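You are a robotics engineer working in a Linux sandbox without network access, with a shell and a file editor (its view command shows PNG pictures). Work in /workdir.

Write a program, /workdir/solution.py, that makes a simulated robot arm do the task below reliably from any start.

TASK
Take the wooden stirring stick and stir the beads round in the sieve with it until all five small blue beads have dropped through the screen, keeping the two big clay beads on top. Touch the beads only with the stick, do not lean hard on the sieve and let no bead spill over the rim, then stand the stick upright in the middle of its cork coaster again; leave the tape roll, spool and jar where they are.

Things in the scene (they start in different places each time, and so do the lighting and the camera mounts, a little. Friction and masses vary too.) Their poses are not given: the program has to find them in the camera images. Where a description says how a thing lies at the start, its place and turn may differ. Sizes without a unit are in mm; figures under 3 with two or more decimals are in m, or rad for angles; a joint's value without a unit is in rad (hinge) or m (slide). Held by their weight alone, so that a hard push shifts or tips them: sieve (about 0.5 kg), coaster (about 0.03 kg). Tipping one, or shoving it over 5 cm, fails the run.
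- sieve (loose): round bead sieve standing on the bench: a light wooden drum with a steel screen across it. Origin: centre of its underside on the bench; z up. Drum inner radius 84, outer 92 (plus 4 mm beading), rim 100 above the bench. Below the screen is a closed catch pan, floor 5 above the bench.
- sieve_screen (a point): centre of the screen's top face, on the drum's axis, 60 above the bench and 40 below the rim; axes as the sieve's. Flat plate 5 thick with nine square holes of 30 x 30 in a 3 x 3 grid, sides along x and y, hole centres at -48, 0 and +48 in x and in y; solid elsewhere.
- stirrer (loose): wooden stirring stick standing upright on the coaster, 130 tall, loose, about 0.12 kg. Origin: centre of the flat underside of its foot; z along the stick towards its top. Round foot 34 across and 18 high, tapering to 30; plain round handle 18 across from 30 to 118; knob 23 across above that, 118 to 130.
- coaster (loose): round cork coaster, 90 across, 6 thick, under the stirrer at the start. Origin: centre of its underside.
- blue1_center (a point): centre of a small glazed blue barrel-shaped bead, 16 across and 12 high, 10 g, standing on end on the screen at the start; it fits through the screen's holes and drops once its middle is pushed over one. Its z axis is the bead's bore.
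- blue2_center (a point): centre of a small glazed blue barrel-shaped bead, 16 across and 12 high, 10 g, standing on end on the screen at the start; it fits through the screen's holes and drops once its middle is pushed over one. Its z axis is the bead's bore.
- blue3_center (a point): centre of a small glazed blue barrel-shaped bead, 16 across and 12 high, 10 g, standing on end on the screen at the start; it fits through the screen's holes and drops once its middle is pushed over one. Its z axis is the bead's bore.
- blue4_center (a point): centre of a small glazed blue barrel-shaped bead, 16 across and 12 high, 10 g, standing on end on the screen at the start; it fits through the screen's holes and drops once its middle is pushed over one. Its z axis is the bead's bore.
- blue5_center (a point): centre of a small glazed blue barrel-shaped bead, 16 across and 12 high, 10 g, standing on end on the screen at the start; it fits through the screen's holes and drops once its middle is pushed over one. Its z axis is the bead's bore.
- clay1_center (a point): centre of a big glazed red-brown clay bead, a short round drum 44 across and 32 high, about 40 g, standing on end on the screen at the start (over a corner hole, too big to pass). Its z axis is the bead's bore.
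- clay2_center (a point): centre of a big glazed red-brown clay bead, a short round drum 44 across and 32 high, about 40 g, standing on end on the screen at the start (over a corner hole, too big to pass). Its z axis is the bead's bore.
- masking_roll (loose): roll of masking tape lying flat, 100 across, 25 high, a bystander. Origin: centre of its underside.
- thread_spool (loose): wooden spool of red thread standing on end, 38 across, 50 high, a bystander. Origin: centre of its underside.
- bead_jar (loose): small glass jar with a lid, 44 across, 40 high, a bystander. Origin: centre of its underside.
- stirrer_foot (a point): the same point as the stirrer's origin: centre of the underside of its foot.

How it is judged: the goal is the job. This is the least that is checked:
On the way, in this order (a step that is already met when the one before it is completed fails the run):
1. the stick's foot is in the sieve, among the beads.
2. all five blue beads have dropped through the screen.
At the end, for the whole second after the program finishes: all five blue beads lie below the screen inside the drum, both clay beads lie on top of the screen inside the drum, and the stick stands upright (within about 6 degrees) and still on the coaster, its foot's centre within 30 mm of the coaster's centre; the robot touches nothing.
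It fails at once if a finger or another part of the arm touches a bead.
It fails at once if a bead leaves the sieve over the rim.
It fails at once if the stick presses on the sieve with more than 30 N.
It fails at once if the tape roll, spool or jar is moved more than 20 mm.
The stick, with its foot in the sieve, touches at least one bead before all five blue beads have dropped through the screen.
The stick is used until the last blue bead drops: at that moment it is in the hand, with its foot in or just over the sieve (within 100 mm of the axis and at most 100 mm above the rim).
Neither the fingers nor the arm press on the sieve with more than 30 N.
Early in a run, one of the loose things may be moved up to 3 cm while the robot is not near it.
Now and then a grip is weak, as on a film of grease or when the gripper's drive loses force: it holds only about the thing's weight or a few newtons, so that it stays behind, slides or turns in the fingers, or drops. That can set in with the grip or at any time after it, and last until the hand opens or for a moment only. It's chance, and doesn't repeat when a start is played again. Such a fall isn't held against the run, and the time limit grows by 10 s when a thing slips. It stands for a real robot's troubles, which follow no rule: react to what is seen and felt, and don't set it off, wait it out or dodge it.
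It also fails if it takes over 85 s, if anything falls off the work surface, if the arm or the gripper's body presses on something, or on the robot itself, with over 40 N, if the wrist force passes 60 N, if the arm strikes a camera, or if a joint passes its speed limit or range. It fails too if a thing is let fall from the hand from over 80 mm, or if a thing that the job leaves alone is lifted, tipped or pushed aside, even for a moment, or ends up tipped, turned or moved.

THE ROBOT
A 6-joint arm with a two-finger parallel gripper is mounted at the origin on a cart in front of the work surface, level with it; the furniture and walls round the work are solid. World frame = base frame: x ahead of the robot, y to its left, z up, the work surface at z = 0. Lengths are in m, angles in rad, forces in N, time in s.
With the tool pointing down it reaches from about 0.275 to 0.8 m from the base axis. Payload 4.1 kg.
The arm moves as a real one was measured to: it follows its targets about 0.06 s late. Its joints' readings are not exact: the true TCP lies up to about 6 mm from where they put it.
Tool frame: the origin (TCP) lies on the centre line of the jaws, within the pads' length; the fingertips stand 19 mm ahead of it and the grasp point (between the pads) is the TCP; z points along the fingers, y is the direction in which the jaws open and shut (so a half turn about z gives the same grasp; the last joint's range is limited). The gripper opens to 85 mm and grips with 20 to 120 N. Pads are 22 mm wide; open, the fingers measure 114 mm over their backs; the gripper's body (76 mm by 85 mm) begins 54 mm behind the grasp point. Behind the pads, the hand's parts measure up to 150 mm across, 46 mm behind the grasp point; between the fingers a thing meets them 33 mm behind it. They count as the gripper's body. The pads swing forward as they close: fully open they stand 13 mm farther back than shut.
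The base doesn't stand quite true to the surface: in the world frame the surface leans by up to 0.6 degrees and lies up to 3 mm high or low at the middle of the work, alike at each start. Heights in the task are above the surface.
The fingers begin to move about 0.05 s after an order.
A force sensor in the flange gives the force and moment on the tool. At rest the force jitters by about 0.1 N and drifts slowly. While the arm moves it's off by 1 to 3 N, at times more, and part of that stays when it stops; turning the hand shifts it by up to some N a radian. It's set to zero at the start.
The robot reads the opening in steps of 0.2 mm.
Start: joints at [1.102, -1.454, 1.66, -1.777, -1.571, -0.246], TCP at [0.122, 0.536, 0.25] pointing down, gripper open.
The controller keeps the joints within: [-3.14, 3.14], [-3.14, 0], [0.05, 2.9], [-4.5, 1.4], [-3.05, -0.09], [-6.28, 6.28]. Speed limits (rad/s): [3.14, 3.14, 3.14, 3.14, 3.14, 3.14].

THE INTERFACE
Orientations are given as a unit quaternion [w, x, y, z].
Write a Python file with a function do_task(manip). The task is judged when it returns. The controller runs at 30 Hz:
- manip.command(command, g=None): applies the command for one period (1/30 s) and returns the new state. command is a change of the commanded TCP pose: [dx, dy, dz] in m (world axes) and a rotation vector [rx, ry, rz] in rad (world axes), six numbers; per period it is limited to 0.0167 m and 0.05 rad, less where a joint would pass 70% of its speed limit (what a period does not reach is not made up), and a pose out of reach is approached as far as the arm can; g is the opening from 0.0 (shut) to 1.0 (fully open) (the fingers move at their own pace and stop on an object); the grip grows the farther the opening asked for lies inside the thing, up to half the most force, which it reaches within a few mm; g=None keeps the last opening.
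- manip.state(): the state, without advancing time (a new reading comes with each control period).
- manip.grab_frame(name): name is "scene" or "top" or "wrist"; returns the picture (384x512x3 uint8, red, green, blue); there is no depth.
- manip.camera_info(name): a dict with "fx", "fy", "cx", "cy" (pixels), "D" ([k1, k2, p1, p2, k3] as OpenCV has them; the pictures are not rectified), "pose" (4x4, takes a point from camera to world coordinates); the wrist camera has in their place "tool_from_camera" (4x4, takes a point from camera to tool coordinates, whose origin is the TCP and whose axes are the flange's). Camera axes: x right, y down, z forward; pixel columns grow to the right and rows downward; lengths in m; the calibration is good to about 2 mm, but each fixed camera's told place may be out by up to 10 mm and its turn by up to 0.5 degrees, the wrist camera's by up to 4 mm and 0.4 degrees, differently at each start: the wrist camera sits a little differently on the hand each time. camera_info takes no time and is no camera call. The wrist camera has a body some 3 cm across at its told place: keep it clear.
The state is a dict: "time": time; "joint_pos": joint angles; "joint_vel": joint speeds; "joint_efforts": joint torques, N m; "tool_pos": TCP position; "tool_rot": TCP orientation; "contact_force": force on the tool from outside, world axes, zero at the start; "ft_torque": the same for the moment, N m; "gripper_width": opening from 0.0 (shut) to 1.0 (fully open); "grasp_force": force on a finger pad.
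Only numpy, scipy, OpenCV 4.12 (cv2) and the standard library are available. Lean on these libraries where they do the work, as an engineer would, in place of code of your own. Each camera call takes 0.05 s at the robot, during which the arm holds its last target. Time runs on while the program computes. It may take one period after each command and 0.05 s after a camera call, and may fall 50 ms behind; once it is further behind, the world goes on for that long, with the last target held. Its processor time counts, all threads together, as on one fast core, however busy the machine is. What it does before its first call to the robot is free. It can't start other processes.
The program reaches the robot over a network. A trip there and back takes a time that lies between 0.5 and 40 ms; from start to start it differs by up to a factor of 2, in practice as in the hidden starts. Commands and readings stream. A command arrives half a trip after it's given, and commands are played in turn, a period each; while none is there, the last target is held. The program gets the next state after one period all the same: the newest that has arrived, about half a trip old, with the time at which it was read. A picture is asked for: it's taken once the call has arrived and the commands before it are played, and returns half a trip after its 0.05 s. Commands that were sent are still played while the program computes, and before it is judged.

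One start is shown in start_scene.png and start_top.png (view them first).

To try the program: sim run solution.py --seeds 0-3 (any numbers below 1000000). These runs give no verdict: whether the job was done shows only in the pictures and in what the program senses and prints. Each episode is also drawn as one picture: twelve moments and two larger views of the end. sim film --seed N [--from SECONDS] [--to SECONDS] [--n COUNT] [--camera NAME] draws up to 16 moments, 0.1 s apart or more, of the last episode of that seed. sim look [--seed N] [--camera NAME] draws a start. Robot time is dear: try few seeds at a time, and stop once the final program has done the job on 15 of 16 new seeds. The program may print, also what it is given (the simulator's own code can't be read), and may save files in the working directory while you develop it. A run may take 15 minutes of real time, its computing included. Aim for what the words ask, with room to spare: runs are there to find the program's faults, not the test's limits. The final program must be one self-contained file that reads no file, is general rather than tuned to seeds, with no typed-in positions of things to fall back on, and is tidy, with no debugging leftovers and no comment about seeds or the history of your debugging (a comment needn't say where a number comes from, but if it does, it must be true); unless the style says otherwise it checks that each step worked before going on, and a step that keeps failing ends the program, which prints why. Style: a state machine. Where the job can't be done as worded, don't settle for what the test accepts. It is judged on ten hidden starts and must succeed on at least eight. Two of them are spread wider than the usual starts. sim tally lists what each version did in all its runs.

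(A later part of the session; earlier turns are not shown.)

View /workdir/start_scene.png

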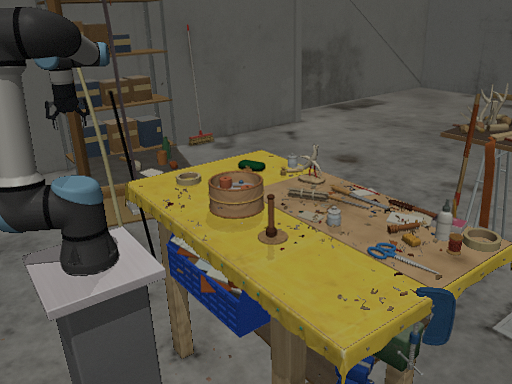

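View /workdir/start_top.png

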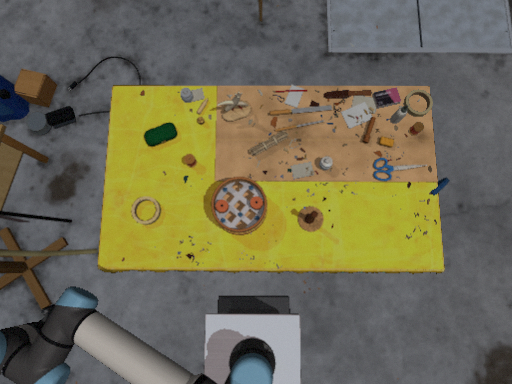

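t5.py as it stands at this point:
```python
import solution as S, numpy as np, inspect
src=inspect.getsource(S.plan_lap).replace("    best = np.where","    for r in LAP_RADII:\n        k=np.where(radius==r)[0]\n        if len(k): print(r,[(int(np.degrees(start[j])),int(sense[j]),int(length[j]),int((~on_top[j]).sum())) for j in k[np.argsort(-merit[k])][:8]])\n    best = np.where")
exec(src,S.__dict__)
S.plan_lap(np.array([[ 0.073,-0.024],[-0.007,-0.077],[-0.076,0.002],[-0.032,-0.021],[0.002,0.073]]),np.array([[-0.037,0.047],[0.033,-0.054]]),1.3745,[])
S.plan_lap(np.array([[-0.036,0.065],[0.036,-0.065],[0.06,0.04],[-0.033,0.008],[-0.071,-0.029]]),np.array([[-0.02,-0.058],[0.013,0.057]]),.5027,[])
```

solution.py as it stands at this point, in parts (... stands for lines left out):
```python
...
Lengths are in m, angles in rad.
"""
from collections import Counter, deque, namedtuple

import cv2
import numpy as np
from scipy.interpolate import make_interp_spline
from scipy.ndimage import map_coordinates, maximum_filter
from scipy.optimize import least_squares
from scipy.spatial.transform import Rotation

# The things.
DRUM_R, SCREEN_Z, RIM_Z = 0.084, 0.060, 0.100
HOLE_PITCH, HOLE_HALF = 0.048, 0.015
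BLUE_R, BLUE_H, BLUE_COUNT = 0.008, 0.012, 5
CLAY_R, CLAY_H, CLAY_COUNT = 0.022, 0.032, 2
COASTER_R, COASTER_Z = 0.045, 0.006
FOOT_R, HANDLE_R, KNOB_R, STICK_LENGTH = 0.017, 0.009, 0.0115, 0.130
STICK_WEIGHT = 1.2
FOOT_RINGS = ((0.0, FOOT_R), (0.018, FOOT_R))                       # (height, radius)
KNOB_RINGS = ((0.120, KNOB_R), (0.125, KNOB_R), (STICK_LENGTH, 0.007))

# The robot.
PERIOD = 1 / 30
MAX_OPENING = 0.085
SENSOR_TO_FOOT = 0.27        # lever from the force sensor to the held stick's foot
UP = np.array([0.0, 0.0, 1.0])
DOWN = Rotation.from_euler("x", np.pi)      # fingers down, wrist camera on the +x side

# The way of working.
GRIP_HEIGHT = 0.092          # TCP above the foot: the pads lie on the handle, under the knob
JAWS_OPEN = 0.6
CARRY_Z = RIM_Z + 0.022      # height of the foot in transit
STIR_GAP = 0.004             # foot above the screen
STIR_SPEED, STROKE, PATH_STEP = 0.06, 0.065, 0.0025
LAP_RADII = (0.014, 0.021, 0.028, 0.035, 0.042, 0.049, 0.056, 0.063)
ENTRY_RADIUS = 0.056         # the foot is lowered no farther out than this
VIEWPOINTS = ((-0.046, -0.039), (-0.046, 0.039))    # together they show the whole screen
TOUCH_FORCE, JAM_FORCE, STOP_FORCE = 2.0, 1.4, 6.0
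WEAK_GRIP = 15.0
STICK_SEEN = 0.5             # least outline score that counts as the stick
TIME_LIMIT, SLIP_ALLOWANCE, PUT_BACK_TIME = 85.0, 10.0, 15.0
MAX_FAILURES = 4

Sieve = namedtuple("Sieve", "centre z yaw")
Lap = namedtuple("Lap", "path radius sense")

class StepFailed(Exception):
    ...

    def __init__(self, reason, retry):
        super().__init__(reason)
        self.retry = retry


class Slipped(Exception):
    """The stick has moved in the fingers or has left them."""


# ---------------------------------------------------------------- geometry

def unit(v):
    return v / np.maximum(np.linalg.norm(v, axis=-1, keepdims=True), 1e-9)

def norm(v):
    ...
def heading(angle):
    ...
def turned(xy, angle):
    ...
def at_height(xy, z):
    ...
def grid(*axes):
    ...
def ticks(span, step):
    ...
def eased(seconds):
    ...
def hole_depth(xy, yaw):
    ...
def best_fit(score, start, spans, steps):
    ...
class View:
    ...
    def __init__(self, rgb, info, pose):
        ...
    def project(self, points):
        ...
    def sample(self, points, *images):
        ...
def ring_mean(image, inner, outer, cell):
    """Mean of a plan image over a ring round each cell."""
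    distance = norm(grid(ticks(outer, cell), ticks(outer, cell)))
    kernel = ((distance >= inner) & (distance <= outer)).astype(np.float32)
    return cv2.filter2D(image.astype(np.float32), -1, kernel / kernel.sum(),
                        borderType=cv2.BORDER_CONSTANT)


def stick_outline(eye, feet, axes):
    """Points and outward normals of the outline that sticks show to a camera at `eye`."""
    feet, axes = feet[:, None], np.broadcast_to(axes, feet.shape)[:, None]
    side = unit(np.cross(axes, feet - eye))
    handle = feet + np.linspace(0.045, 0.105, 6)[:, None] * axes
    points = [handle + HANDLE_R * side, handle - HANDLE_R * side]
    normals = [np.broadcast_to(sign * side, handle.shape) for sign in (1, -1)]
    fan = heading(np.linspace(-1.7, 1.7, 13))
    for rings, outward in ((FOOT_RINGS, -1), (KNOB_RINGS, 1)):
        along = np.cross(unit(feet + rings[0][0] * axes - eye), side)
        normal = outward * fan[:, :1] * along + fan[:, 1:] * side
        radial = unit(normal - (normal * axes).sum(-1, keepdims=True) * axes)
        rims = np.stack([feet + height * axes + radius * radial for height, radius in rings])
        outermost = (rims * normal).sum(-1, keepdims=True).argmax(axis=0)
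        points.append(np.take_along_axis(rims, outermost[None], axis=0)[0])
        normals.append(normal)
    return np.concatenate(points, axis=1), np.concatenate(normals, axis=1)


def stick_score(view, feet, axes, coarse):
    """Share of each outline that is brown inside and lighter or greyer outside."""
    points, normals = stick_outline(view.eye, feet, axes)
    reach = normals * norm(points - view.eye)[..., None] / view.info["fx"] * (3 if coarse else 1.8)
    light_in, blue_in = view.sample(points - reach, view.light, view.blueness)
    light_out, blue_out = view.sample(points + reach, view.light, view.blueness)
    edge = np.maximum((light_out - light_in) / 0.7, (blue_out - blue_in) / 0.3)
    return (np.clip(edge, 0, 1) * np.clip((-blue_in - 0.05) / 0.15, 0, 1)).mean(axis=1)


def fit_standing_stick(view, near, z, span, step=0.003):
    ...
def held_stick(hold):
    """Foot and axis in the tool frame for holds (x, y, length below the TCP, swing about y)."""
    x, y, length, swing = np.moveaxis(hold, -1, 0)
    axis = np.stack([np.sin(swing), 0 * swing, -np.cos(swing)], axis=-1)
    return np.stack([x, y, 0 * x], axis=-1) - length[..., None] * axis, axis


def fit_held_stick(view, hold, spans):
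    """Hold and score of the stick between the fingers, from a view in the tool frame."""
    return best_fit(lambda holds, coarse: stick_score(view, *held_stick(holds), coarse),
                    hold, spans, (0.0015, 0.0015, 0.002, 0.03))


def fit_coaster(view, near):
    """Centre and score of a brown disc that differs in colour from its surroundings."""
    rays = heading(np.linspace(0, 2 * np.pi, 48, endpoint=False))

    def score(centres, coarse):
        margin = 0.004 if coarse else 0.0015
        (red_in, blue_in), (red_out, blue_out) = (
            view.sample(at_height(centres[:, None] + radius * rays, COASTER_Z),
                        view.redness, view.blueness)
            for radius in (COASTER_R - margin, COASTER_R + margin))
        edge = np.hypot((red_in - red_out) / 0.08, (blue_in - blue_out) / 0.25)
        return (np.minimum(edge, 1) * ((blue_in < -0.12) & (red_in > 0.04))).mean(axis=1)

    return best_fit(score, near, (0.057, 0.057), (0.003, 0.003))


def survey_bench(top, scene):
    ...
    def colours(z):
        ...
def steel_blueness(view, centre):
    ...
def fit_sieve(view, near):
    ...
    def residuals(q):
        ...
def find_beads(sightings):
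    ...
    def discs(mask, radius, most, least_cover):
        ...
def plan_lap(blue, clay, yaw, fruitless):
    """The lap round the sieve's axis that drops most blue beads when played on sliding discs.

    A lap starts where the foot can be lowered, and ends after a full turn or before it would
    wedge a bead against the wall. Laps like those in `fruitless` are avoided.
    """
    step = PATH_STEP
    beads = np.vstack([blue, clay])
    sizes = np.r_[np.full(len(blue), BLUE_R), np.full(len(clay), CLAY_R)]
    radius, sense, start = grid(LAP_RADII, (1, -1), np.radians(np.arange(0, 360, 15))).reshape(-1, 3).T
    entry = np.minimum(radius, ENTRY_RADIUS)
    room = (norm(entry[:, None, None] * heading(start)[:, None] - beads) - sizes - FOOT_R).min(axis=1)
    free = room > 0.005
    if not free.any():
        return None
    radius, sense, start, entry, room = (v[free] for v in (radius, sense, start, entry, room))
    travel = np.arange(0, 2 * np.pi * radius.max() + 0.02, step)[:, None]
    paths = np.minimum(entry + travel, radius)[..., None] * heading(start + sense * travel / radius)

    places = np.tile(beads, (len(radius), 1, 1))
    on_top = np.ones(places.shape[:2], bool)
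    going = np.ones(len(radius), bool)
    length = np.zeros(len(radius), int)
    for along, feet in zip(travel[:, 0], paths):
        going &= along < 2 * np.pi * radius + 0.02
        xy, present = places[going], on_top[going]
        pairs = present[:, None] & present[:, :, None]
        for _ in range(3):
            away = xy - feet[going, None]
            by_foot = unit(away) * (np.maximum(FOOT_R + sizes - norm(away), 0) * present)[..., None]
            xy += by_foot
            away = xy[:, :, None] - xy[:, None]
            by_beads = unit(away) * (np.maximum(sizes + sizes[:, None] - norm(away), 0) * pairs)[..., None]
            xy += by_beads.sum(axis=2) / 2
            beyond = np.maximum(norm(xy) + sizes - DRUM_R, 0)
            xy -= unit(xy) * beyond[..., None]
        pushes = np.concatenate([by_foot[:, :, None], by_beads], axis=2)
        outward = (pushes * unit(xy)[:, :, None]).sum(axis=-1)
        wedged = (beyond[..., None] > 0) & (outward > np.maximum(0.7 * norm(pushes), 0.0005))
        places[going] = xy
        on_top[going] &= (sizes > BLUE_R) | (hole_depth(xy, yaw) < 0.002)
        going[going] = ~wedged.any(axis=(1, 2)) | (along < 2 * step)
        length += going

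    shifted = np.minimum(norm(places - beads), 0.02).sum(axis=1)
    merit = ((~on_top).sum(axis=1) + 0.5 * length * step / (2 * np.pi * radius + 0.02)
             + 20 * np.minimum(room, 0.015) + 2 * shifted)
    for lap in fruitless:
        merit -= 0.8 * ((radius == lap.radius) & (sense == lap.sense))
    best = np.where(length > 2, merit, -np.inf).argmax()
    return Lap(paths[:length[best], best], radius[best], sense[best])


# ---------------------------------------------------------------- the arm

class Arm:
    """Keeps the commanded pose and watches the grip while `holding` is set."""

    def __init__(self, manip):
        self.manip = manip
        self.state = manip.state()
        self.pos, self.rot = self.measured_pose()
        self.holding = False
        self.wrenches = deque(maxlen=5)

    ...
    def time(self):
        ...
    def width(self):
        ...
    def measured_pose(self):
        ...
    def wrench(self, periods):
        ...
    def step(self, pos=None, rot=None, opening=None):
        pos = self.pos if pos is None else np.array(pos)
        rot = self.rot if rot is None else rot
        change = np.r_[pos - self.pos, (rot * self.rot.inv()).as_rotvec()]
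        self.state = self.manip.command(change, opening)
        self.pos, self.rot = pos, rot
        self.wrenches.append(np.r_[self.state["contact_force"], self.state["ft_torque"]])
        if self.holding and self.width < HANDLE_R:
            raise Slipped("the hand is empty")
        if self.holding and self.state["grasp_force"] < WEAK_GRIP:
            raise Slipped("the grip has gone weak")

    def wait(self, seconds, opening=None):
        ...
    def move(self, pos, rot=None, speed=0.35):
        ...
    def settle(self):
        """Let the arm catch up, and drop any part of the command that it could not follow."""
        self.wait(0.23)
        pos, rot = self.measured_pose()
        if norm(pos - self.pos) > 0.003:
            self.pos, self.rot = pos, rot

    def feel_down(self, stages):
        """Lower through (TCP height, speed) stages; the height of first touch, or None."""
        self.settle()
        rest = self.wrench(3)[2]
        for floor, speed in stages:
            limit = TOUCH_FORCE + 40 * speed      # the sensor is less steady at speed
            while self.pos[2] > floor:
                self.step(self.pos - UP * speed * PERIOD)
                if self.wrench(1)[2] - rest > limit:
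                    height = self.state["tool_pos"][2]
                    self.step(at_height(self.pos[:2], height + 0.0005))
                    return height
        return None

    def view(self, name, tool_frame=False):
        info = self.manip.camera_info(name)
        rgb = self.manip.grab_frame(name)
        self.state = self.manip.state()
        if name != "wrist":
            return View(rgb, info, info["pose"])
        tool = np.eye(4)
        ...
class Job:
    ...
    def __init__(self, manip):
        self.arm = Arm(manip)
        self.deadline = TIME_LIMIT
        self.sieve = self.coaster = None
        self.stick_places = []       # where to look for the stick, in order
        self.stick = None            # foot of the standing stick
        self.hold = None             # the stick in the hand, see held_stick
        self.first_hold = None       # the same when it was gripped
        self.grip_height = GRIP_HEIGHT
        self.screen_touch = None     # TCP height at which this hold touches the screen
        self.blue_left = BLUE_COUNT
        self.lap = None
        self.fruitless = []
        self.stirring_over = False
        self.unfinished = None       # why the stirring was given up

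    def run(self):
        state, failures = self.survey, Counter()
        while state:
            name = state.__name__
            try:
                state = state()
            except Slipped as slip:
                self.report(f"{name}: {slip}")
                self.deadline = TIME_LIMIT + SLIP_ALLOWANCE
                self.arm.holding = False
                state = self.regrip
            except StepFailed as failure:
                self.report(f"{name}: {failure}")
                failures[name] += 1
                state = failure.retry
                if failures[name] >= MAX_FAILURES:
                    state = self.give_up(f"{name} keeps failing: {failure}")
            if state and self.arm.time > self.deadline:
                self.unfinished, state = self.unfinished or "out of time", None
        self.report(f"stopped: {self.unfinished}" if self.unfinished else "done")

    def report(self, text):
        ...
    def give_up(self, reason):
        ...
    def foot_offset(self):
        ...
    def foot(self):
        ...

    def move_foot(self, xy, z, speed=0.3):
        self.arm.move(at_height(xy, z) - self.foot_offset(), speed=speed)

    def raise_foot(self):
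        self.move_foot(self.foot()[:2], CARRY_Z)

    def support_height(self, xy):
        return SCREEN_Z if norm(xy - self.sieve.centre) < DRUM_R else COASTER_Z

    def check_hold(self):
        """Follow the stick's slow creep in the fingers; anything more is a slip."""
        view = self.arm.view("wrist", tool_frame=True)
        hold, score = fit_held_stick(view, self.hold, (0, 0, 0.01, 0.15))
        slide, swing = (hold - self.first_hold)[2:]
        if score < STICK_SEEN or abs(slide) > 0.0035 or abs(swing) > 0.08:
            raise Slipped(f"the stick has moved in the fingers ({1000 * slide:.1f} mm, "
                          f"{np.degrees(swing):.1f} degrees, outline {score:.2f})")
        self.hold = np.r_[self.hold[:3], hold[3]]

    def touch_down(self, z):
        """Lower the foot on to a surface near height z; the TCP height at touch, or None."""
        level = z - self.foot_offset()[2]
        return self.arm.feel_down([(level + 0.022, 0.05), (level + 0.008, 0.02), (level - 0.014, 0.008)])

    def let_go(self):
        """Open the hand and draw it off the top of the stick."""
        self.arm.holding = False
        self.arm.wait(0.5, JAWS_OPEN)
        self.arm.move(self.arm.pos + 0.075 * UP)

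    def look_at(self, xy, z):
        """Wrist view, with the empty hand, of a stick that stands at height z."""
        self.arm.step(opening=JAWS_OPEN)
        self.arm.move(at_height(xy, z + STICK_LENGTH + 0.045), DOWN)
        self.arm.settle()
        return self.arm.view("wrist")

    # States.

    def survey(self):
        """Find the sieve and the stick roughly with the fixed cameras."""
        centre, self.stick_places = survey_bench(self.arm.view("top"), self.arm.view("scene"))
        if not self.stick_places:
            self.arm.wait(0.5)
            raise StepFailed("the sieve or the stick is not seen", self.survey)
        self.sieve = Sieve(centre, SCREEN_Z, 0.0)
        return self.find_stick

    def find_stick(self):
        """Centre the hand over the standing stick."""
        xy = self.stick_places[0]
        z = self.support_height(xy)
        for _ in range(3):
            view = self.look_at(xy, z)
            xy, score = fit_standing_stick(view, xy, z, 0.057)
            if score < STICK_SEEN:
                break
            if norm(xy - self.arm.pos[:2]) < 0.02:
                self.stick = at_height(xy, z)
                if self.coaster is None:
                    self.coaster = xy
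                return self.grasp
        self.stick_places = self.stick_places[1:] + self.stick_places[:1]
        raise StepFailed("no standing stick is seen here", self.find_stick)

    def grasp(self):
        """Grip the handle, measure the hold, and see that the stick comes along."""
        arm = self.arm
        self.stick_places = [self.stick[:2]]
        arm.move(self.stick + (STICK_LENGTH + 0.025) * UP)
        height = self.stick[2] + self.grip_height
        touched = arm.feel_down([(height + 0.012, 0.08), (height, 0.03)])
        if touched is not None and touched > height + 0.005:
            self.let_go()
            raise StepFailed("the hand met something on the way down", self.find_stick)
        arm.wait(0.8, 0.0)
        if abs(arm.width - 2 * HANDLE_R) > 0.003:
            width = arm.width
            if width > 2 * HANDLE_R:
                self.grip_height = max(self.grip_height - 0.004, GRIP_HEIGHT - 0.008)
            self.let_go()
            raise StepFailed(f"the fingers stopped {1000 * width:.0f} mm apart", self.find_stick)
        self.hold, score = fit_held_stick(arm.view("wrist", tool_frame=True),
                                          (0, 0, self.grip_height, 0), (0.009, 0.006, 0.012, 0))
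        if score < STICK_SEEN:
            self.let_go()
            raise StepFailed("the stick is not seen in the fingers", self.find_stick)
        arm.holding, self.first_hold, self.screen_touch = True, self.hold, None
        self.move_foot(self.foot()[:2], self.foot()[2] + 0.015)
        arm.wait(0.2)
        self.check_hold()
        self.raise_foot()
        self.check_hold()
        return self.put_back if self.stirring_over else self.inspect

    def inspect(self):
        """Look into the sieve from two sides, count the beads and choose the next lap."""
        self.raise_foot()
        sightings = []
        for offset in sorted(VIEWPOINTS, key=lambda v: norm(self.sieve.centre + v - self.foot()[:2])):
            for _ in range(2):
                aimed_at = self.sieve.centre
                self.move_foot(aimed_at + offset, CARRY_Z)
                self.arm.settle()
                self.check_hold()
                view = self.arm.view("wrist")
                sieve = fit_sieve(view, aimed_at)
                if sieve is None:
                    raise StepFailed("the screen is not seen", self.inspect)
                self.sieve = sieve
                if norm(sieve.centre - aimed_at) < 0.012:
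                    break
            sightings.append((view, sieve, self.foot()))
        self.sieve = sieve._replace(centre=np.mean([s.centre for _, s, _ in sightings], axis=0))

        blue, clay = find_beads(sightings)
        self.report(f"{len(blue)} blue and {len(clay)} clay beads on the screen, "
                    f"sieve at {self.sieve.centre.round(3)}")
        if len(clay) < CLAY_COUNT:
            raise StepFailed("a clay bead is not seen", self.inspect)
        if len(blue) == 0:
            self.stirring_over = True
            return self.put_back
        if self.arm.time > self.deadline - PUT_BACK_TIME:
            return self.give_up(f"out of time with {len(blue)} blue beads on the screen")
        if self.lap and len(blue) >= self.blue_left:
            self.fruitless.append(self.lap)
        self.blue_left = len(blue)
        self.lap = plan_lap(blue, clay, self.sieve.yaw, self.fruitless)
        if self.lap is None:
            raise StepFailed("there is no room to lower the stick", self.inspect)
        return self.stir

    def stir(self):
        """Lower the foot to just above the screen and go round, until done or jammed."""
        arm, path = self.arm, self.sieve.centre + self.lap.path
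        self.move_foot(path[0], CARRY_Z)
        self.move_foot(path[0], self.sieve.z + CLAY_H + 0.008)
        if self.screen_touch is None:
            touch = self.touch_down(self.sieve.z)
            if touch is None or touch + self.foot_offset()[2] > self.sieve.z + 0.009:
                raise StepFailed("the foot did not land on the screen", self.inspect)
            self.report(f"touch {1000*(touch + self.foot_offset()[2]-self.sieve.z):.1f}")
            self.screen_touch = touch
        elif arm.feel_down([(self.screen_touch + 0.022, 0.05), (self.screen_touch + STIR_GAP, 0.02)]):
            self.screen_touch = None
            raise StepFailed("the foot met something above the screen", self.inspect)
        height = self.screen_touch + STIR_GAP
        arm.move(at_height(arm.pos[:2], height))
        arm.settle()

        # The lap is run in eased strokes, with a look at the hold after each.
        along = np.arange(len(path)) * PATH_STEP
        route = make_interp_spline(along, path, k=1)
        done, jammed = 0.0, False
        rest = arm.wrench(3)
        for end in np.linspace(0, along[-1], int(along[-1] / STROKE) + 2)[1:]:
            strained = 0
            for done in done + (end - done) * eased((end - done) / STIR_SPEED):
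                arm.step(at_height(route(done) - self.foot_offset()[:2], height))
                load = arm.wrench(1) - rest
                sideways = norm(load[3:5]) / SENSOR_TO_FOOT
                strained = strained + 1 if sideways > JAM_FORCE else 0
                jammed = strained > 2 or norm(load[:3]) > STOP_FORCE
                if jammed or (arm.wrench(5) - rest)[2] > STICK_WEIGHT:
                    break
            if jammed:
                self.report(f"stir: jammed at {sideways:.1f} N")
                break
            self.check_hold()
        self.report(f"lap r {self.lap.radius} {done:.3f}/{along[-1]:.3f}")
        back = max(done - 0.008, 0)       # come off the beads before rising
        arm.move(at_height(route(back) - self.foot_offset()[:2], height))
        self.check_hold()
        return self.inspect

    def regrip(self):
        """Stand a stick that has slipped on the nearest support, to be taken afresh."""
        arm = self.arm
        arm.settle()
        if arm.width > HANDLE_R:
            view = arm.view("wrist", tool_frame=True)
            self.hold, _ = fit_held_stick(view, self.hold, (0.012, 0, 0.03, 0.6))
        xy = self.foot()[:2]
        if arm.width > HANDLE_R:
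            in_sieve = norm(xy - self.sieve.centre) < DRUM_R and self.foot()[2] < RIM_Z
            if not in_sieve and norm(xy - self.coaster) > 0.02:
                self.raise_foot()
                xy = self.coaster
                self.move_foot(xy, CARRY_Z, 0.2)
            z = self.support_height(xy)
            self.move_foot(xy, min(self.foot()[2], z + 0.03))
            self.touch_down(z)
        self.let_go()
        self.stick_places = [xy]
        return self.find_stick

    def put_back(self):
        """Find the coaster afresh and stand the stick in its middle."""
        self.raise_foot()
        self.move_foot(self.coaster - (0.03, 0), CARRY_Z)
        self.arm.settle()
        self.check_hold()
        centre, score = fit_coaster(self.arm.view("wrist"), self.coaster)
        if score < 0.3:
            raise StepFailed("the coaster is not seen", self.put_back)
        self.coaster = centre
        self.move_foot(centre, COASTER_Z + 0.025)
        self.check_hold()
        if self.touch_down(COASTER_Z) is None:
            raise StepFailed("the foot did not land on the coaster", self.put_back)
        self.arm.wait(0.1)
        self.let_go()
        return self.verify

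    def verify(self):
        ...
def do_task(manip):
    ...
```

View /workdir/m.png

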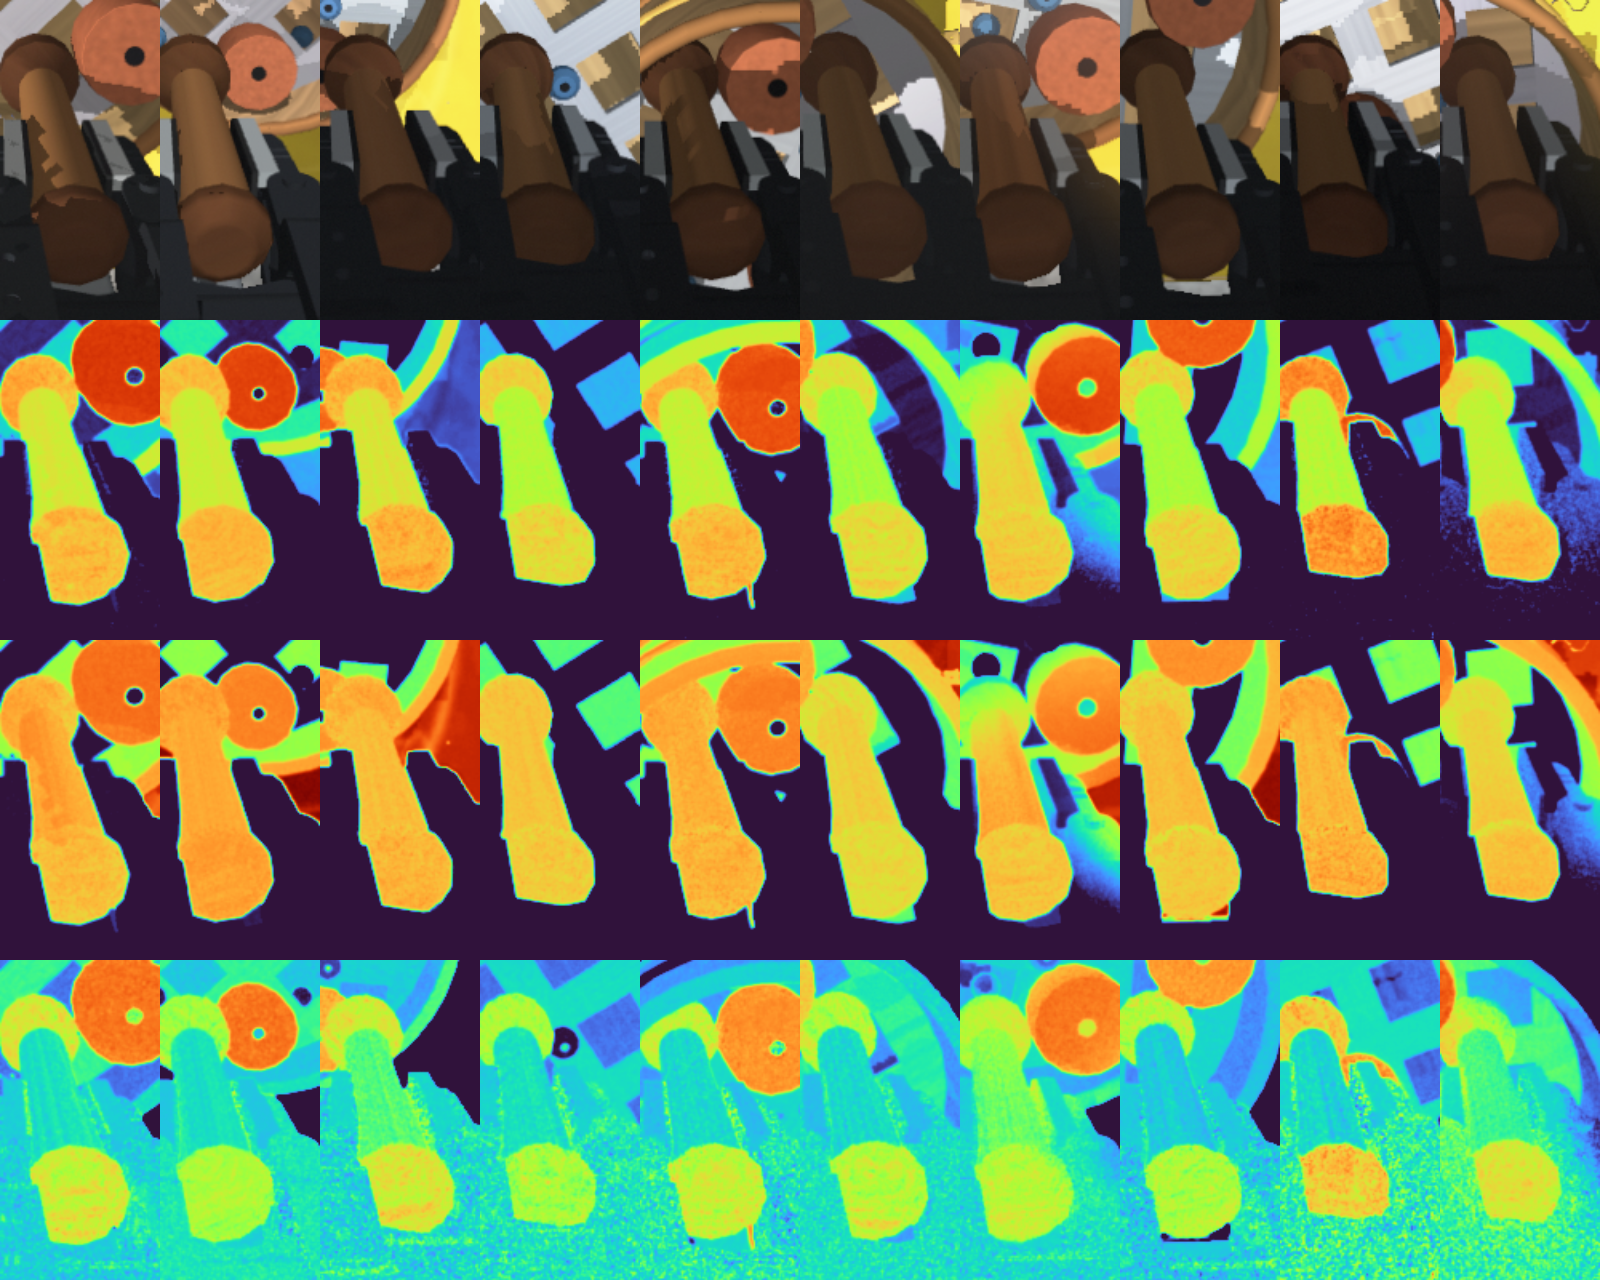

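```bash
cd /workdir; cat > t8.py <<'E'
from solution import *
import pickle,sys,glob
from scipy.ndimage import gaussian_filter1d
np.set_printoptions(precision=1,suppress=True,linewidth=220)
def knob_height(view,hold,wl):
    foot,axis=held_stick(hold)
    toward=unit(view.eye-foot-((view.eye-foot)@axis)*axis); side=np.cross(axis,toward)
    fan=heading(np.linspace(-.7,.7,21))
    hs=0.118+ticks(.018,.00025)
    pts=foot+hs[:,None,None]*axis+HANDLE_R*(fan[:,:1]*toward+fan[:,1:]*side)
    r,b,l=view.sample(pts,view.redness,view.blueness,view.light)
    st=gaussian_filter1d((r+.45*b-wl*l).mean(1),4,order=1,mode='nearest')
    return hs[st.argmax()]
def held(v,h,spans):
    return fit_held_stick(v,h,spans)
for f in sorted(glob.glob('d/r_*.pkl')):
    S,L=pickle.load(open(f,'rb')); S=[s for s in S if s['name']=='wrist' and s['st']['gripper_width']<.3]
    h=None; out=[]
    for s in S:
        v=View(s['rgb'],s['info'],s['info']['tool_from_camera'])
        if h is None: h,sc=held(v,(0,0,.092,0),(.009,.006,0,0)); h0=h
        h,sc=held(v,h,(0,0,0,.15)); out.append([np.degrees(h[3]),sc]+[1000*knob_height(v,h,w) for w in (0,.03,.08)])
    o=np.array(out); print(f,h0*1000,'swing',o[:,0].min().round(1),o[:,0].max().round(1),'score',o[:,1].min().round(2),o[:,2:].min(0),o[:,2:].max(0))
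E
python3 - <<'E'
s=open('/workdir/solution.py').read()
s=s.replace("def stick_score(view, feet, axes, coarse):","def stick_score(view, feet, axes, coarse, knob=True):")
s=s.replace("points, normals = stick_outline(view.eye, feet, axes)","points, normals = stick_outline(view.eye, feet, axes, knob)")
s=s.replace("def stick_outline(eye, feet, axes):","def stick_outline(eye, feet, axes, knob):")
s=s.replace("    for rings, outward in ((FOOT_RINGS, -1), (KNOB_RINGS, 1)):","    for rings, outward in [(FOOT_RINGS, -1)] + knob * [(KNOB_RINGS, 1)]:")
s=s.replace("stick_score(view, *held_stick(holds), coarse)","stick_score(view, *held_stick(holds), coarse, knob=False)")
open('/workdir/solution.py','w').write(s)
E
python3 t8.py
```

```text
d/r_081075.pkl [-0.4  1.5 92.   0. ] swing 0.0 0.9 score 0.8 [116.2 116.2 116.2] [117. 117. 117.]
d/r_133581.pkl [-0.8 -1.5 92.   0. ] swing 0.0 0.9 score 0.78 [115.7 115.7 115.5] [117.  116.7 116.7]
d/r_203646.pkl [ 0.   2.6 92.   0. ] swing 0.0 1.7 score 0.55 [116.5 116.2 116.2] [118.2 118.2 118.2]
d/r_361008.pkl [ 0.  -0.8 92.   0. ] swing -0.4 0.4 score 0.75 [115.7 115.5 115.5] [117.8 117.8 117.8]
d/r_447533.pkl [-1.1  1.5 92.   0. ] swing -1.7 4.3 score 0.61 [114. 114. 114.] [118.8 118.5 118.5]
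d/r_481781.pkl [ 0.   1.5 92.   0. ] swing -0.4 0.9 score 0.64 [115. 115. 115.] [116. 116. 116.]
d/r_627980.pkl [-1.1 -1.9 92.   0. ] swing -0.4 4.7 score 0.65 [114.  113.7 114. ] [124.2 119.2 119. ]
d/r_637773.pkl [-0.4  0.  92.   0. ] swing -1.3 0.9 score 0.83 [114.2 114.2 114.2] [116.  115.7 115.7]
d/r_672826.pkl [-0.8 -1.9 92.   0. ] swing 0.0 3.9 score 0.71 [114.7 114.7 114.7] [118.2 118.  118. ]
d/r_956050.pkl [-1.1  0.4 92.   0. ] swing 0.0 1.3 score 0.52 [112.7 112.7 112.7] [114.5 113.7 113.7]
```

```bash
cd /workdir; cat >> t8.py <<'E'
    print('  sw',o[:,0]); print('  sc',(o[:,1]*100).astype(int))
    print('  kn',np.array([1000*knob_height(View(s['rgb'],s['info'],s['info']['tool_from_camera']),h0,.05) for s in S]))
    for k in (np.abs(o[:,0]).argmax(),o[:,1].argmin()): ims.append(cv2.resize(S[k]['rgb'][150:280,230:330,::-1],None,fx=3,fy=3))
ims=(255*(np.array(ims)/255)**.6).astype(np.uint8)
cv2.imwrite('m.png',np.vstack([np.hstack(ims[0:10:2]),np.hstack(ims[1:10:2]),np.hstack(ims[10::2]),np.hstack(ims[11::2])]))
E
sed -i 's/^def held(v/ims=[]\ndef held(v/' t8.py; python3 t8.py | grep -A3 -E "447533|627980|672826|956050"
```

View /workdir/m.png

```text
d/r_447533.pkl [-1.1  1.5 92.   0. ] swing -1.7 4.3 score 0.61 [114. 114. 114.] [118.8 118.5 118.5]
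  sw [ 0.4  0.  -0.4  0.   0.   0.   0.  -0.4 -0.4  0.   0.   0.4  4.3  2.1  0.9 -0.4 -0.9 -0.9 -0.9 -0.9 -1.3 -1.7 -0.4 -0.4 -1.3 -0.9 -1.3 -1.7 -1.3 -1.3 -1.3 -0.9 -1.3 -1.3 -1.3 -1.3 -1.3 -1.3 -1.3 -1.7 -1.7 -1.3]
  sc [94 94 95 89 89 88 89 85 86 91 94 87 71 60 80 84 86 88 82 89 85 87 84 81 77 92 85 85 87 87 93 90 92 91 92 86 86 88 88 95 94 94]
  kn [114.2 114.2 114.2 114.2 114.2 114.2 114.2 114.2 114.2 114.2 114.2 114.2 114.5 114.5 114.5 114.5 114.7 115.  115.2 115.2 115.2 115.5 115.5 115.5 115.5 115.5 115.5 115.5 115.5 115.5 115.5 115.5 115.5 115.5 115.5 115.5
--
d/r_627980.pkl [-1.1 -1.9 92.   0. ] swing -0.4 4.7 score 0.65 [114.  113.7 114. ] [124.2 119.2 119. ]
  sw [ 0.  -0.4  0.  -0.4 -0.4  0.   0.   0.  -0.4  0.   0.   0.   0.  -0.4  0.   0.   0.4  0.   0.   0.4  0.9  2.6  4.7  0.4 -0.  -0.  -0.  -0.  -0.  -0.  -0.4 -0.   0.4 -0.  -0.  -0.  -0.  -0.  -0.4 -0.  -0.4]
  sc [83 80 86 78 78 76 76 85 89 82 76 87 78 81 75 67 73 79 84 72 68 65 66 73 68 69 80 80 91 88 88 85 87 89 70 70 79 79 87 86 74]
  kn [114.5 114.5 114.5 114.2 114.2 114.5 114.5 114.2 114.2 114.2 114.5 114.5 114.5 114.5 114.5 114.2 114.5 114.2 114.5 114.2 114.5 114.5 114.5 114.5 114.5 114.5 114.5 114.5 114.5 114.5 114.5 114.2 114.5 114.5 114.5 114.5
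--
d/r_672826.pkl [-0.8 -1.9 92.   0. ] swing 0.0 3.9 score 0.71 [114.7 114.7 114.7] [118.2 118.  118. ]
  sw [0.  0.  0.  0.4 0.4 0.  0.  0.4 0.  0.  0.4 0.4 0.  0.9 0.9 0.4 0.4 0.  0.  0.4 0.9 0.4 0.9 0.4 3.9 1.3 1.3 0.4 0.4 0.9 0.9 0.9 0.9 0.9 1.3 0.9 0.9 0.4 0.4 0.4 0.4 0.4 0.4 0.4 0.4 0.4 0.4 0.4 0.4 0.4 0.4]
  sc [92 94 95 92 92 87 87 90 87 87 91 90 90 90 90 85 86 93 92 93 94 90 80 83 70 84 82 84 85 91 91 96 88 90 93 91 92 86 86 94 94 95 93 93 93 93 93 95 93 93 93]
  kn [115.  114.7 114.7 114.7 114.7 114.7 114.7 114.7 114.7 114.7 114.7 114.7 114.7 114.7 114.7 114.7 114.7 114.7 114.7 114.7 114.5 114.7 114.5 114.5 114.5 114.5 114.5 114.5 114.5 114.5 114.5 114.5 114.5 114.5 114.5 114.2
--
d/r_956050.pkl [-1.1  0.4 92.   0. ] swing 0.0 1.3 score 0.52 [112.7 112.7 112.7] [114.5 113.7 113.7]
  sw [0.  0.  0.  0.4 0.4 0.  0.4 0.4 0.4 0.9 0.9 1.3 0.9 0.  0.  0.4 0.4 0.  0.4 0.4 0.4 0.4 0.4 0.  0.  0.4 0.4 0.4 0.9 0.4 0.4 0.4 0.4 0.4 0.  0.  0.  0.  0. ]
  sc [74 72 78 67 68 54 54 62 56 54 52 52 59 66 73 74 70 62 61 57 65 68 68 52 52 57 59 64 65 63 59 60 69 69 52 53 76 75 75]
  kn [112.7 112.7 112.7 113.  113.  112.7 112.7 112.7 112.7 112.7 112.7 112.7 112.7 112.7 112.7 112.7 113.  113.  113.  113.  113.  113.  113.  113.  113.2 113.  113.  113.  113.  113.  113.  113.  113.  113.2 113.  113.
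```

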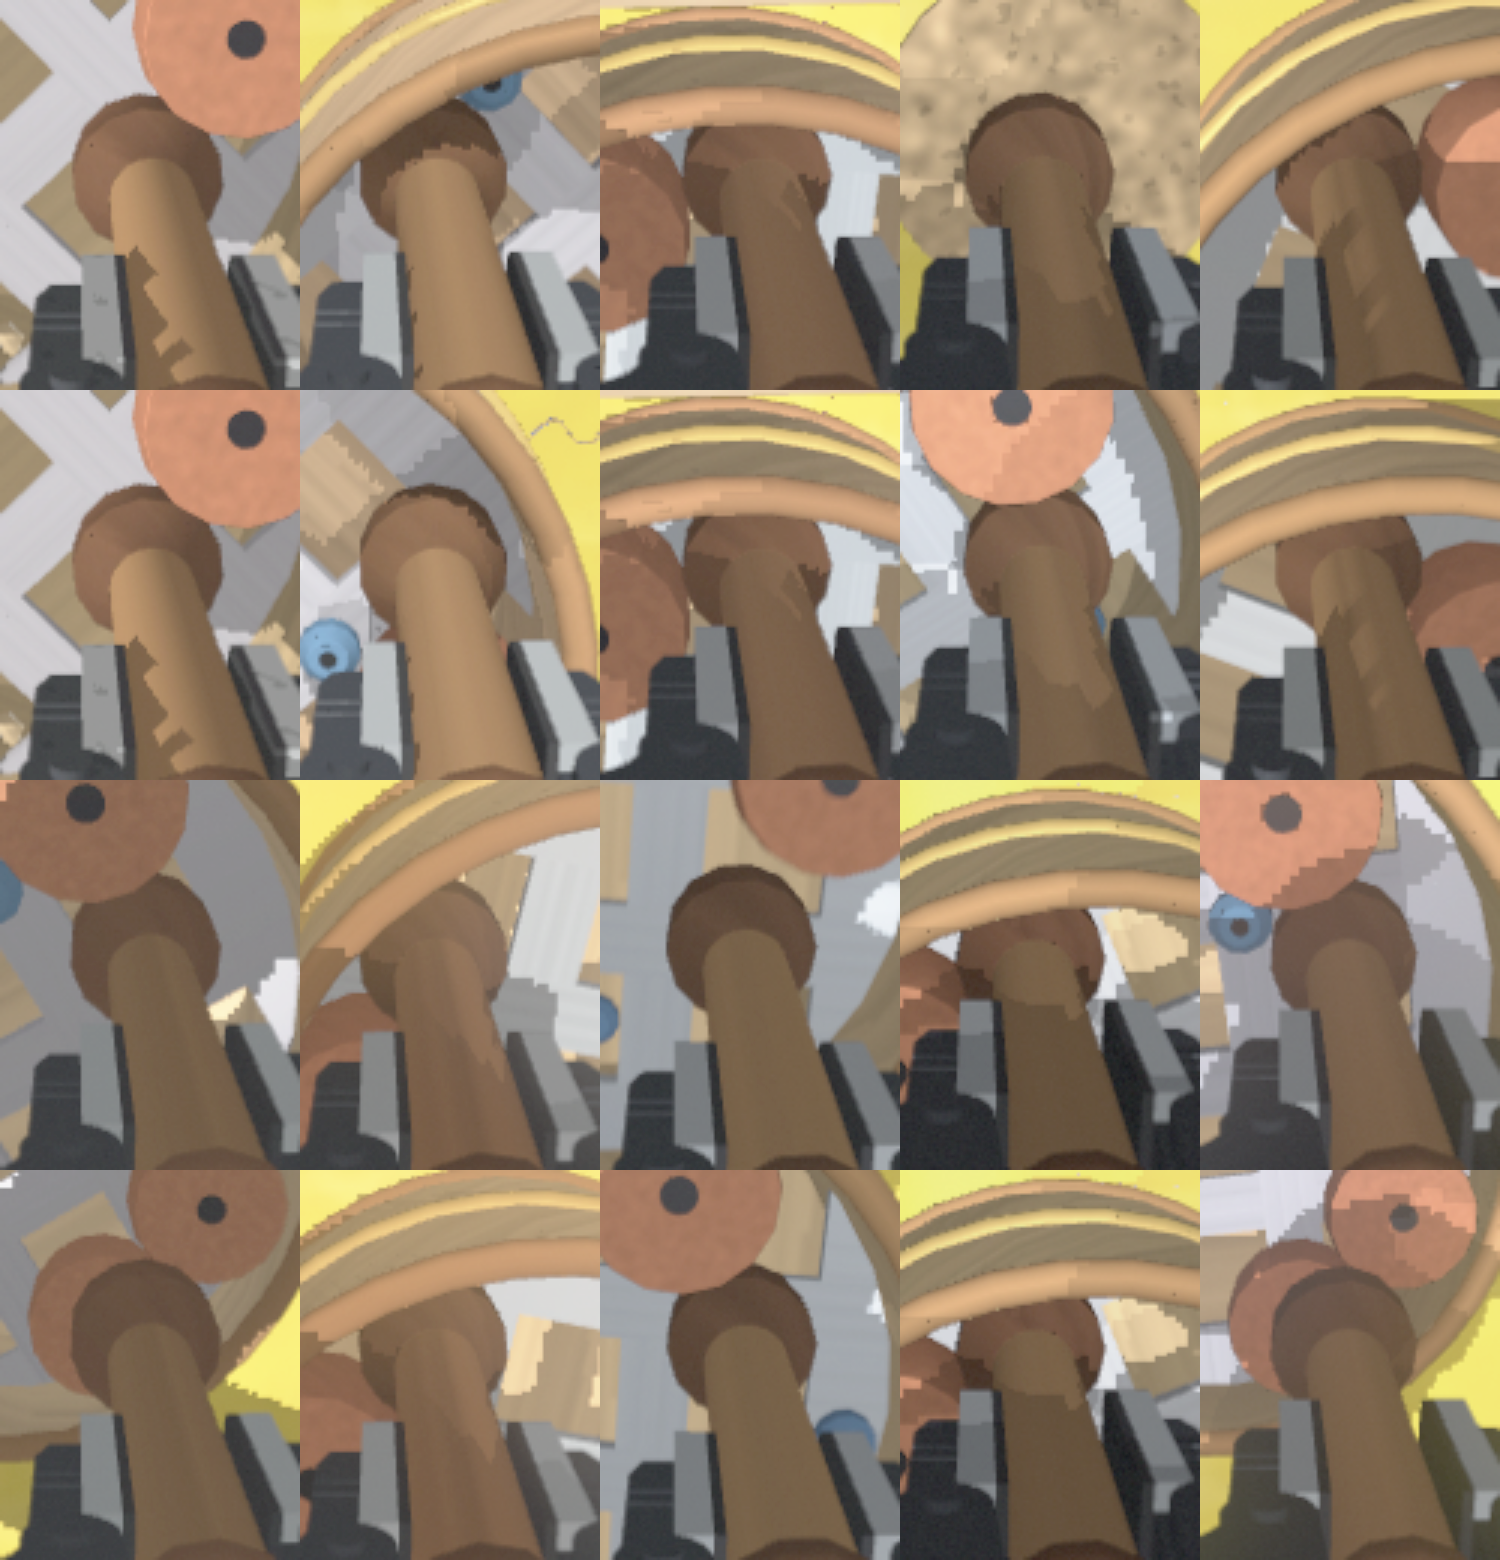

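```bash
cd /workdir; python3 - <<'E'
s=open('solution.py').read()
def rep(a,b,n=1):
    global s
    assert s.count(a)>=1,a
    s=s.replace(a,b)
def between(a,b,new):
    global s
    i=s.index(a); j=s.index(b,i); s=s[:i]+new+s[j:]
rep("import map_coordinates","import gaussian_filter1d, map_coordinates")
rep("STICK_WEIGHT = 1.2\n","KNOB_START, STICK_WEIGHT = 0.118, 1.2\n")
rep("RIM_Z + 0.022 ","RIM_Z + 0.026 ")
rep("(light_out - light_in) / 0.7, (blue_out - blue_in) / 0.3","(light_out - light_in) / 0.6, (blue_out - blue_in) / 0.25")
between("def fit_held_stick","def fit_coaster",'''def fit_held_stick(view, hold, spans, knob):
    """Hold and score of the stick between the fingers, from a view in the tool frame.

    While the stick hangs straight the fingers hide the knob's outline: leave `knob` off then.
    """
    return best_fit(lambda holds, coarse: stick_score(view, *held_stick(holds), coarse, knob),
                    hold, spans, (0.0015, 0.0015, 0.002, 0.025))


def knob_edge(view, hold):
    """Where along a held stick the handle is seen to turn into the redder, darker knob."""
    foot, axis = held_stick(hold)
    side = unit(np.cross(axis, view.eye - foot))
    fan = heading(np.linspace(-0.7, 0.7, 21))
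    arc = HANDLE_R * (fan[:, :1] * np.cross(side, axis) + fan[:, 1:] * side)
    heights = KNOB_START + ticks(0.018, 0.00025)
    redness, blueness, light = view.sample(foot + heights[:, None, None] * axis + arc,
                                           view.redness, view.blueness, view.light)
    profile = (redness + 0.45 * blueness - 0.05 * light).mean(axis=1)
    return heights[gaussian_filter1d(profile, 4, order=1, mode="nearest").argmax()]


''')
rep('''    """Keeps the commanded pose and watches the grip while `holding` is set."""''','''    """Keeps the commanded pose, and watches the grip while `holding` or `firm` is set."""''')
rep('''        self.holding = False
        self.wrenches''','''        self.holding = self.firm = False
        self.wrenches''')
rep('''            raise Slipped("the hand is empty")
        if self.holding and self''','''            raise Dropped("the hand is empty")
        if self.firm and self''')
rep('''    """The stick has moved in the fingers or has left them."""
''','''    """The stick is no longer held firmly where it was gripped."""


class Dropped(Slipped):
    """The stick has left the fingers."""
''')
between("    def feel_down","    def view",'''    def feel_down(self, stages):
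        """Lower through (TCP height, speed) stages; the height of first touch, or None."""
        self.settle()
        rest = self.wrench(3)[2]
        for floor, speed in stages:
            margin = 40 * speed           # the sensor is less steady at speed
            while self.pos[2] > floor:
                self.step(self.pos - UP * speed * PERIOD)
                if (self.wrench(1)[2] - rest > TOUCH_FORCE + margin
                        or self.wrench(5)[2] - rest > STICK_WEIGHT + margin):
                    height = self.state["tool_pos"][2]
                    self.step(at_height(self.pos[:2], height + 0.0005))
                    return height
        return None

''')
between("        self.first_hold = None","        self.blue_left",'''        self.first_hold = None       # the same when it was gripped
        self.first_edge = None       # knob_edge when it was gripped
        self.grip_height = GRIP_HEIGHT
''')
rep('''                self.arm.holding = False
                state = self.regrip
''','''                self.arm.firm = False
                state = self.search if isinstance(slip, Dropped) else self.set_down
''')
between("    def support_height","    def look_at",'''    def support_height(self, xy):
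        if norm(xy - self.sieve.centre) < DRUM_R:
            return SCREEN_Z
        return COASTER_Z if self.coaster is None or norm(xy - self.coaster) < COASTER_R else 0.0

    def check_hold(self):
        """Raise Slipped if the stick has slid or swung; follow its slow creep in the fingers."""
        view = self.arm.view("wrist", tool_frame=True)
        shift = knob_edge(view, self.first_hold) - self.first_edge
        if abs(shift) > 0.003:
            raise Slipped(f"the knob has moved {1000 * shift:.1f} mm in the fingers")
        if self.foot()[2] > RIM_Z:        # lower down, the rim or a bead may hide the foot
            hold, score = fit_held_stick(view, self.first_hold, (0, 0, 0, 0.25), knob=False)
            if score < STICK_SEEN or abs(hold[3]) > 0.1:
                raise Slipped("the stick has swung in the fingers")
            self.hold = hold

    def straighten(self):
        """Measure how a stick that has slipped now hangs, and turn the hand to bring it upright."""
        for _ in range(3):
            self.arm.settle()
            view = self.arm.view("wrist", tool_frame=True)
            self.hold, score = fit_held_stick(view, self.first_hold, (0, 0, 0.012, 0.9), knob=True)
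            if abs(self.hold[3]) < 0.2:
                self.hold[2] -= knob_edge(view, self.hold) - self.first_edge
            upright = DOWN * Rotation.from_euler("y", self.hold[3])
            self.report(f"hang {self.hold.round(4)} {score:.2f}")
            if (upright * self.arm.rot.inv()).magnitude() < 0.07:
                return
            self.arm.move(self.foot() - upright.apply(held_stick(self.hold)[0]), upright)

    def touch_down(self, z):
        """Lower the foot on to a surface near height z; whether it touched."""
        level = z - self.foot_offset()[2]
        stages = (level + 0.022, 0.05), (level + 0.008, 0.018), (level - 0.015, 0.008)
        return self.arm.feel_down(stages) is not None

    def let_go(self):
        """Open the hand and draw it off the top of the stick."""
        self.arm.holding = self.arm.firm = False
        self.arm.wait(0.5, JAWS_OPEN)
        self.arm.move(self.arm.pos + 0.075 * UP)

''')
between("        self.hold, score = fit_held_stick(arm.view","        self.move_foot(self.foot()[:2], self.foot()[2] + 0.015)",'''        view = arm.view("wrist", tool_frame=True)
        length = arm.pos[2] - self.stick[2]
        self.hold, score = fit_held_stick(view, (0, 0, length, 0), (0.009, 0.006, 0, 0), knob=False)
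        if score < STICK_SEEN:
            self.let_go()
            raise StepFailed("the stick is not seen in the fingers", self.find_stick)
        self.first_hold, self.first_edge = self.hold, knob_edge(view, self.hold)
        arm.holding = arm.firm = True
''')
between("        if self.screen_touch is None:","        arm.move(at_height(arm.pos[:2], height))",'''        if not self.touch_down(self.sieve.z) or self.foot()[2] > self.sieve.z + BLUE_H:
            self.check_hold()
            raise StepFailed("the foot did not land on the screen", self.inspect)
        self.report(f"touch {1000*(self.foot()[2]-self.sieve.z):.1f}")
        height = arm.pos[2] + STIR_GAP
''')
rep("STIR_GAP = 0.004 ","STIR_GAP = 0.0035")
between("    def regrip","    def put_back",'''    def set_down(self):
        """Stand a stick that has slipped on the coaster, to be taken afresh from there."""
        if norm(self.arm.pos[:2] - self.coaster) > COASTER_R:
            self.arm.move(at_height(self.arm.pos[:2], CARRY_Z + self.first_hold[2] + 0.005), speed=0.15)
            self.move_foot(self.coaster, CARRY_Z, speed=0.2)
        self.straighten()
        self.move_foot(self.coaster, min(self.foot()[2], COASTER_Z + 0.03), speed=0.15)
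        self.touch_down(COASTER_Z)
        self.let_go()
        self.stick_places = [self.coaster]
        return self.verify if self.stirring_over else self.find_stick

    def search(self):
        """Go back to where the stick was lost."""
        self.stick_places = [self.foot()[:2]]
        self.let_go()
        return self.find_stick

''')
rep("if self.touch_down(COASTER_Z) is None:\n","if not self.touch_down(COASTER_Z):\n            self.check_hold()\n")
rep('''                if self.coaster is None:
                    self.coaster = xy
''','''                if self.coaster is None:
                    centre, score = fit_coaster(view, xy)
                    self.coaster = centre if score > COASTER_SEEN else xy
''')
rep("if score < 0.3:","if score < COASTER_SEEN:")
rep("STICK_SEEN = 0.5             # least outline score that counts as the stick","STICK_SEEN, COASTER_SEEN = 0.45, 0.3     # least outline scores")
rep("np.maximum(0.7 * norm(pushes), 0.0005)","np.maximum(steepest * norm(pushes), 0.0005)")
rep("    radius, sense, start = grid(","    steepest = np.where(sizes > BLUE_R, 0.7, 0.8)[:, None]    # cosine of a push that wedges\n    radius, sense, start = grid(")
open('solution.py','w').write(s)
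E
python3 t5.py | grep -E "^0.0(42|49|63)"
cat > t9.py <<'E'
from solution import *
import pickle,glob
for f in sorted(glob.glob('d/r_*.pkl')):
    S,L=pickle.load(open(f,'rb')); out=[]
    for s in S:
        if s['name']!='wrist': continue
        T=np.eye(4);T[:3,:3]=Rotation.from_quat(np.roll(s['st']['tool_rot'],-1)).as_matrix();T[:3,3]=s['st']['tool_pos']
        v=View(s['rgb'],s['info'],T@s['info']['tool_from_camera'])
        if s['st']['gripper_width']>.5:
            out.append(('true',round(fit_standing_stick(v,T[:2,3],.006,.057)[1],2),'coaster',round(fit_coaster(v,T[:2,3])[1],2)))
    s=[s for s in S if s['name']=='wrist' and s['st']['gripper_width']<.3][3]
    T[:3,3]=s['st']['tool_pos'];v=View(s['rgb'],s['info'],T@s['info']['tool_from_camera'])
    print(f,out,'false in sieve',round(fit_standing_stick(v,T[:2,3]+[.085,0],.06,.045)[1],2))
E
python3 t9.py
```

```text
0.042 [(14, 1, 24, 0), (0, 1, 28, 0), (59, -1, 25, 0), (29, 1, 19, 0), (45, -1, 20, 0), (45, 1, 15, 0), (29, -1, 16, 0), (59, 1, 11, 0)]
0.049 [(255, -1, 132, 3), (255, 1, 77, 3), (14, 1, 48, 1), (45, -1, 46, 1), (29, 1, 43, 1), (29, -1, 41, 1), (59, -1, 51, 1), (45, 1, 38, 1)]
0.063 [(45, 1, 167, 4), (14, -1, 167, 4), (14, 1, 167, 4), (29, -1, 167, 4), (29, 1, 167, 4), (45, -1, 167, 4), (59, -1, 167, 4), (59, 1, 167, 4)]
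0.042 [(330, 1, 22, 0), (0, -1, 22, 0), (345, 1, 18, 0), (345, -1, 18, 0), (0, 1, 14, 0), (330, -1, 13, 0), (315, 1, 27, 0), (14, -1, 27, 0)]
0.049 [(330, 1, 51, 1), (0, -1, 50, 1), (345, 1, 46, 1), (345, -1, 45, 1), (0, 1, 41, 1), (330, -1, 40, 1), (315, 1, 56, 1), (14, -1, 55, 1)]
0.063 [(0, 1, 167, 4), (0, -1, 167, 4), (345, 1, 167, 4), (345, -1, 167, 4), (330, 1, 167, 4), (330, -1, 167, 4)]
d/r_081075.pkl [('true', 0.85, 'coaster', 0.79), ('true', 0.86, 'coaster', 0.8)] false in sieve 0.37
d/r_133581.pkl [('true', 0.84, 'coaster', 0.83), ('true', 0.84, 'coaster', 0.82)] false in sieve 0.32
d/r_203646.pkl [('true', 0.95, 'coaster', 0.81), ('true', 0.9, 'coaster', 0.77)] false in sieve 0.35
d/r_361008.pkl [('true', 0.93, 'coaster', 0.74), ('true', 0.93, 'coaster', 0.73), ('true', 0.93, 'coaster', 0.72), ('true', 0.92, 'coaster', 0.72)] false in sieve 0.3
d/r_447533.pkl [('true', 0.95, 'coaster', 0.79), ('true', 0.91, 'coaster', 0.75)] false in sieve 0.37
d/r_481781.pkl [('true', 0.78, 'coaster', 0.84), ('true', 0.8, 'coaster', 0.81)] false in sieve 0.31
d/r_627980.pkl [('true', 0.87, 'coaster', 0.77), ('true', 0.83, 'coaster', 0.76)] false in sieve 0.37
d/r_637773.pkl [('true', 0.84, 'coaster', 0.77), ('true', 0.89, 'coaster', 0.75)] false in sieve 0.36
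d/r_672826.pkl [('true', 0.88, 'coaster', 0.79)] false in sieve 0.39
d/r_956050.pkl [('true', 0.79, 'coaster', 0.56), ('true', 0.83, 'coaster', 0.55)] false in sieve 0.45
```

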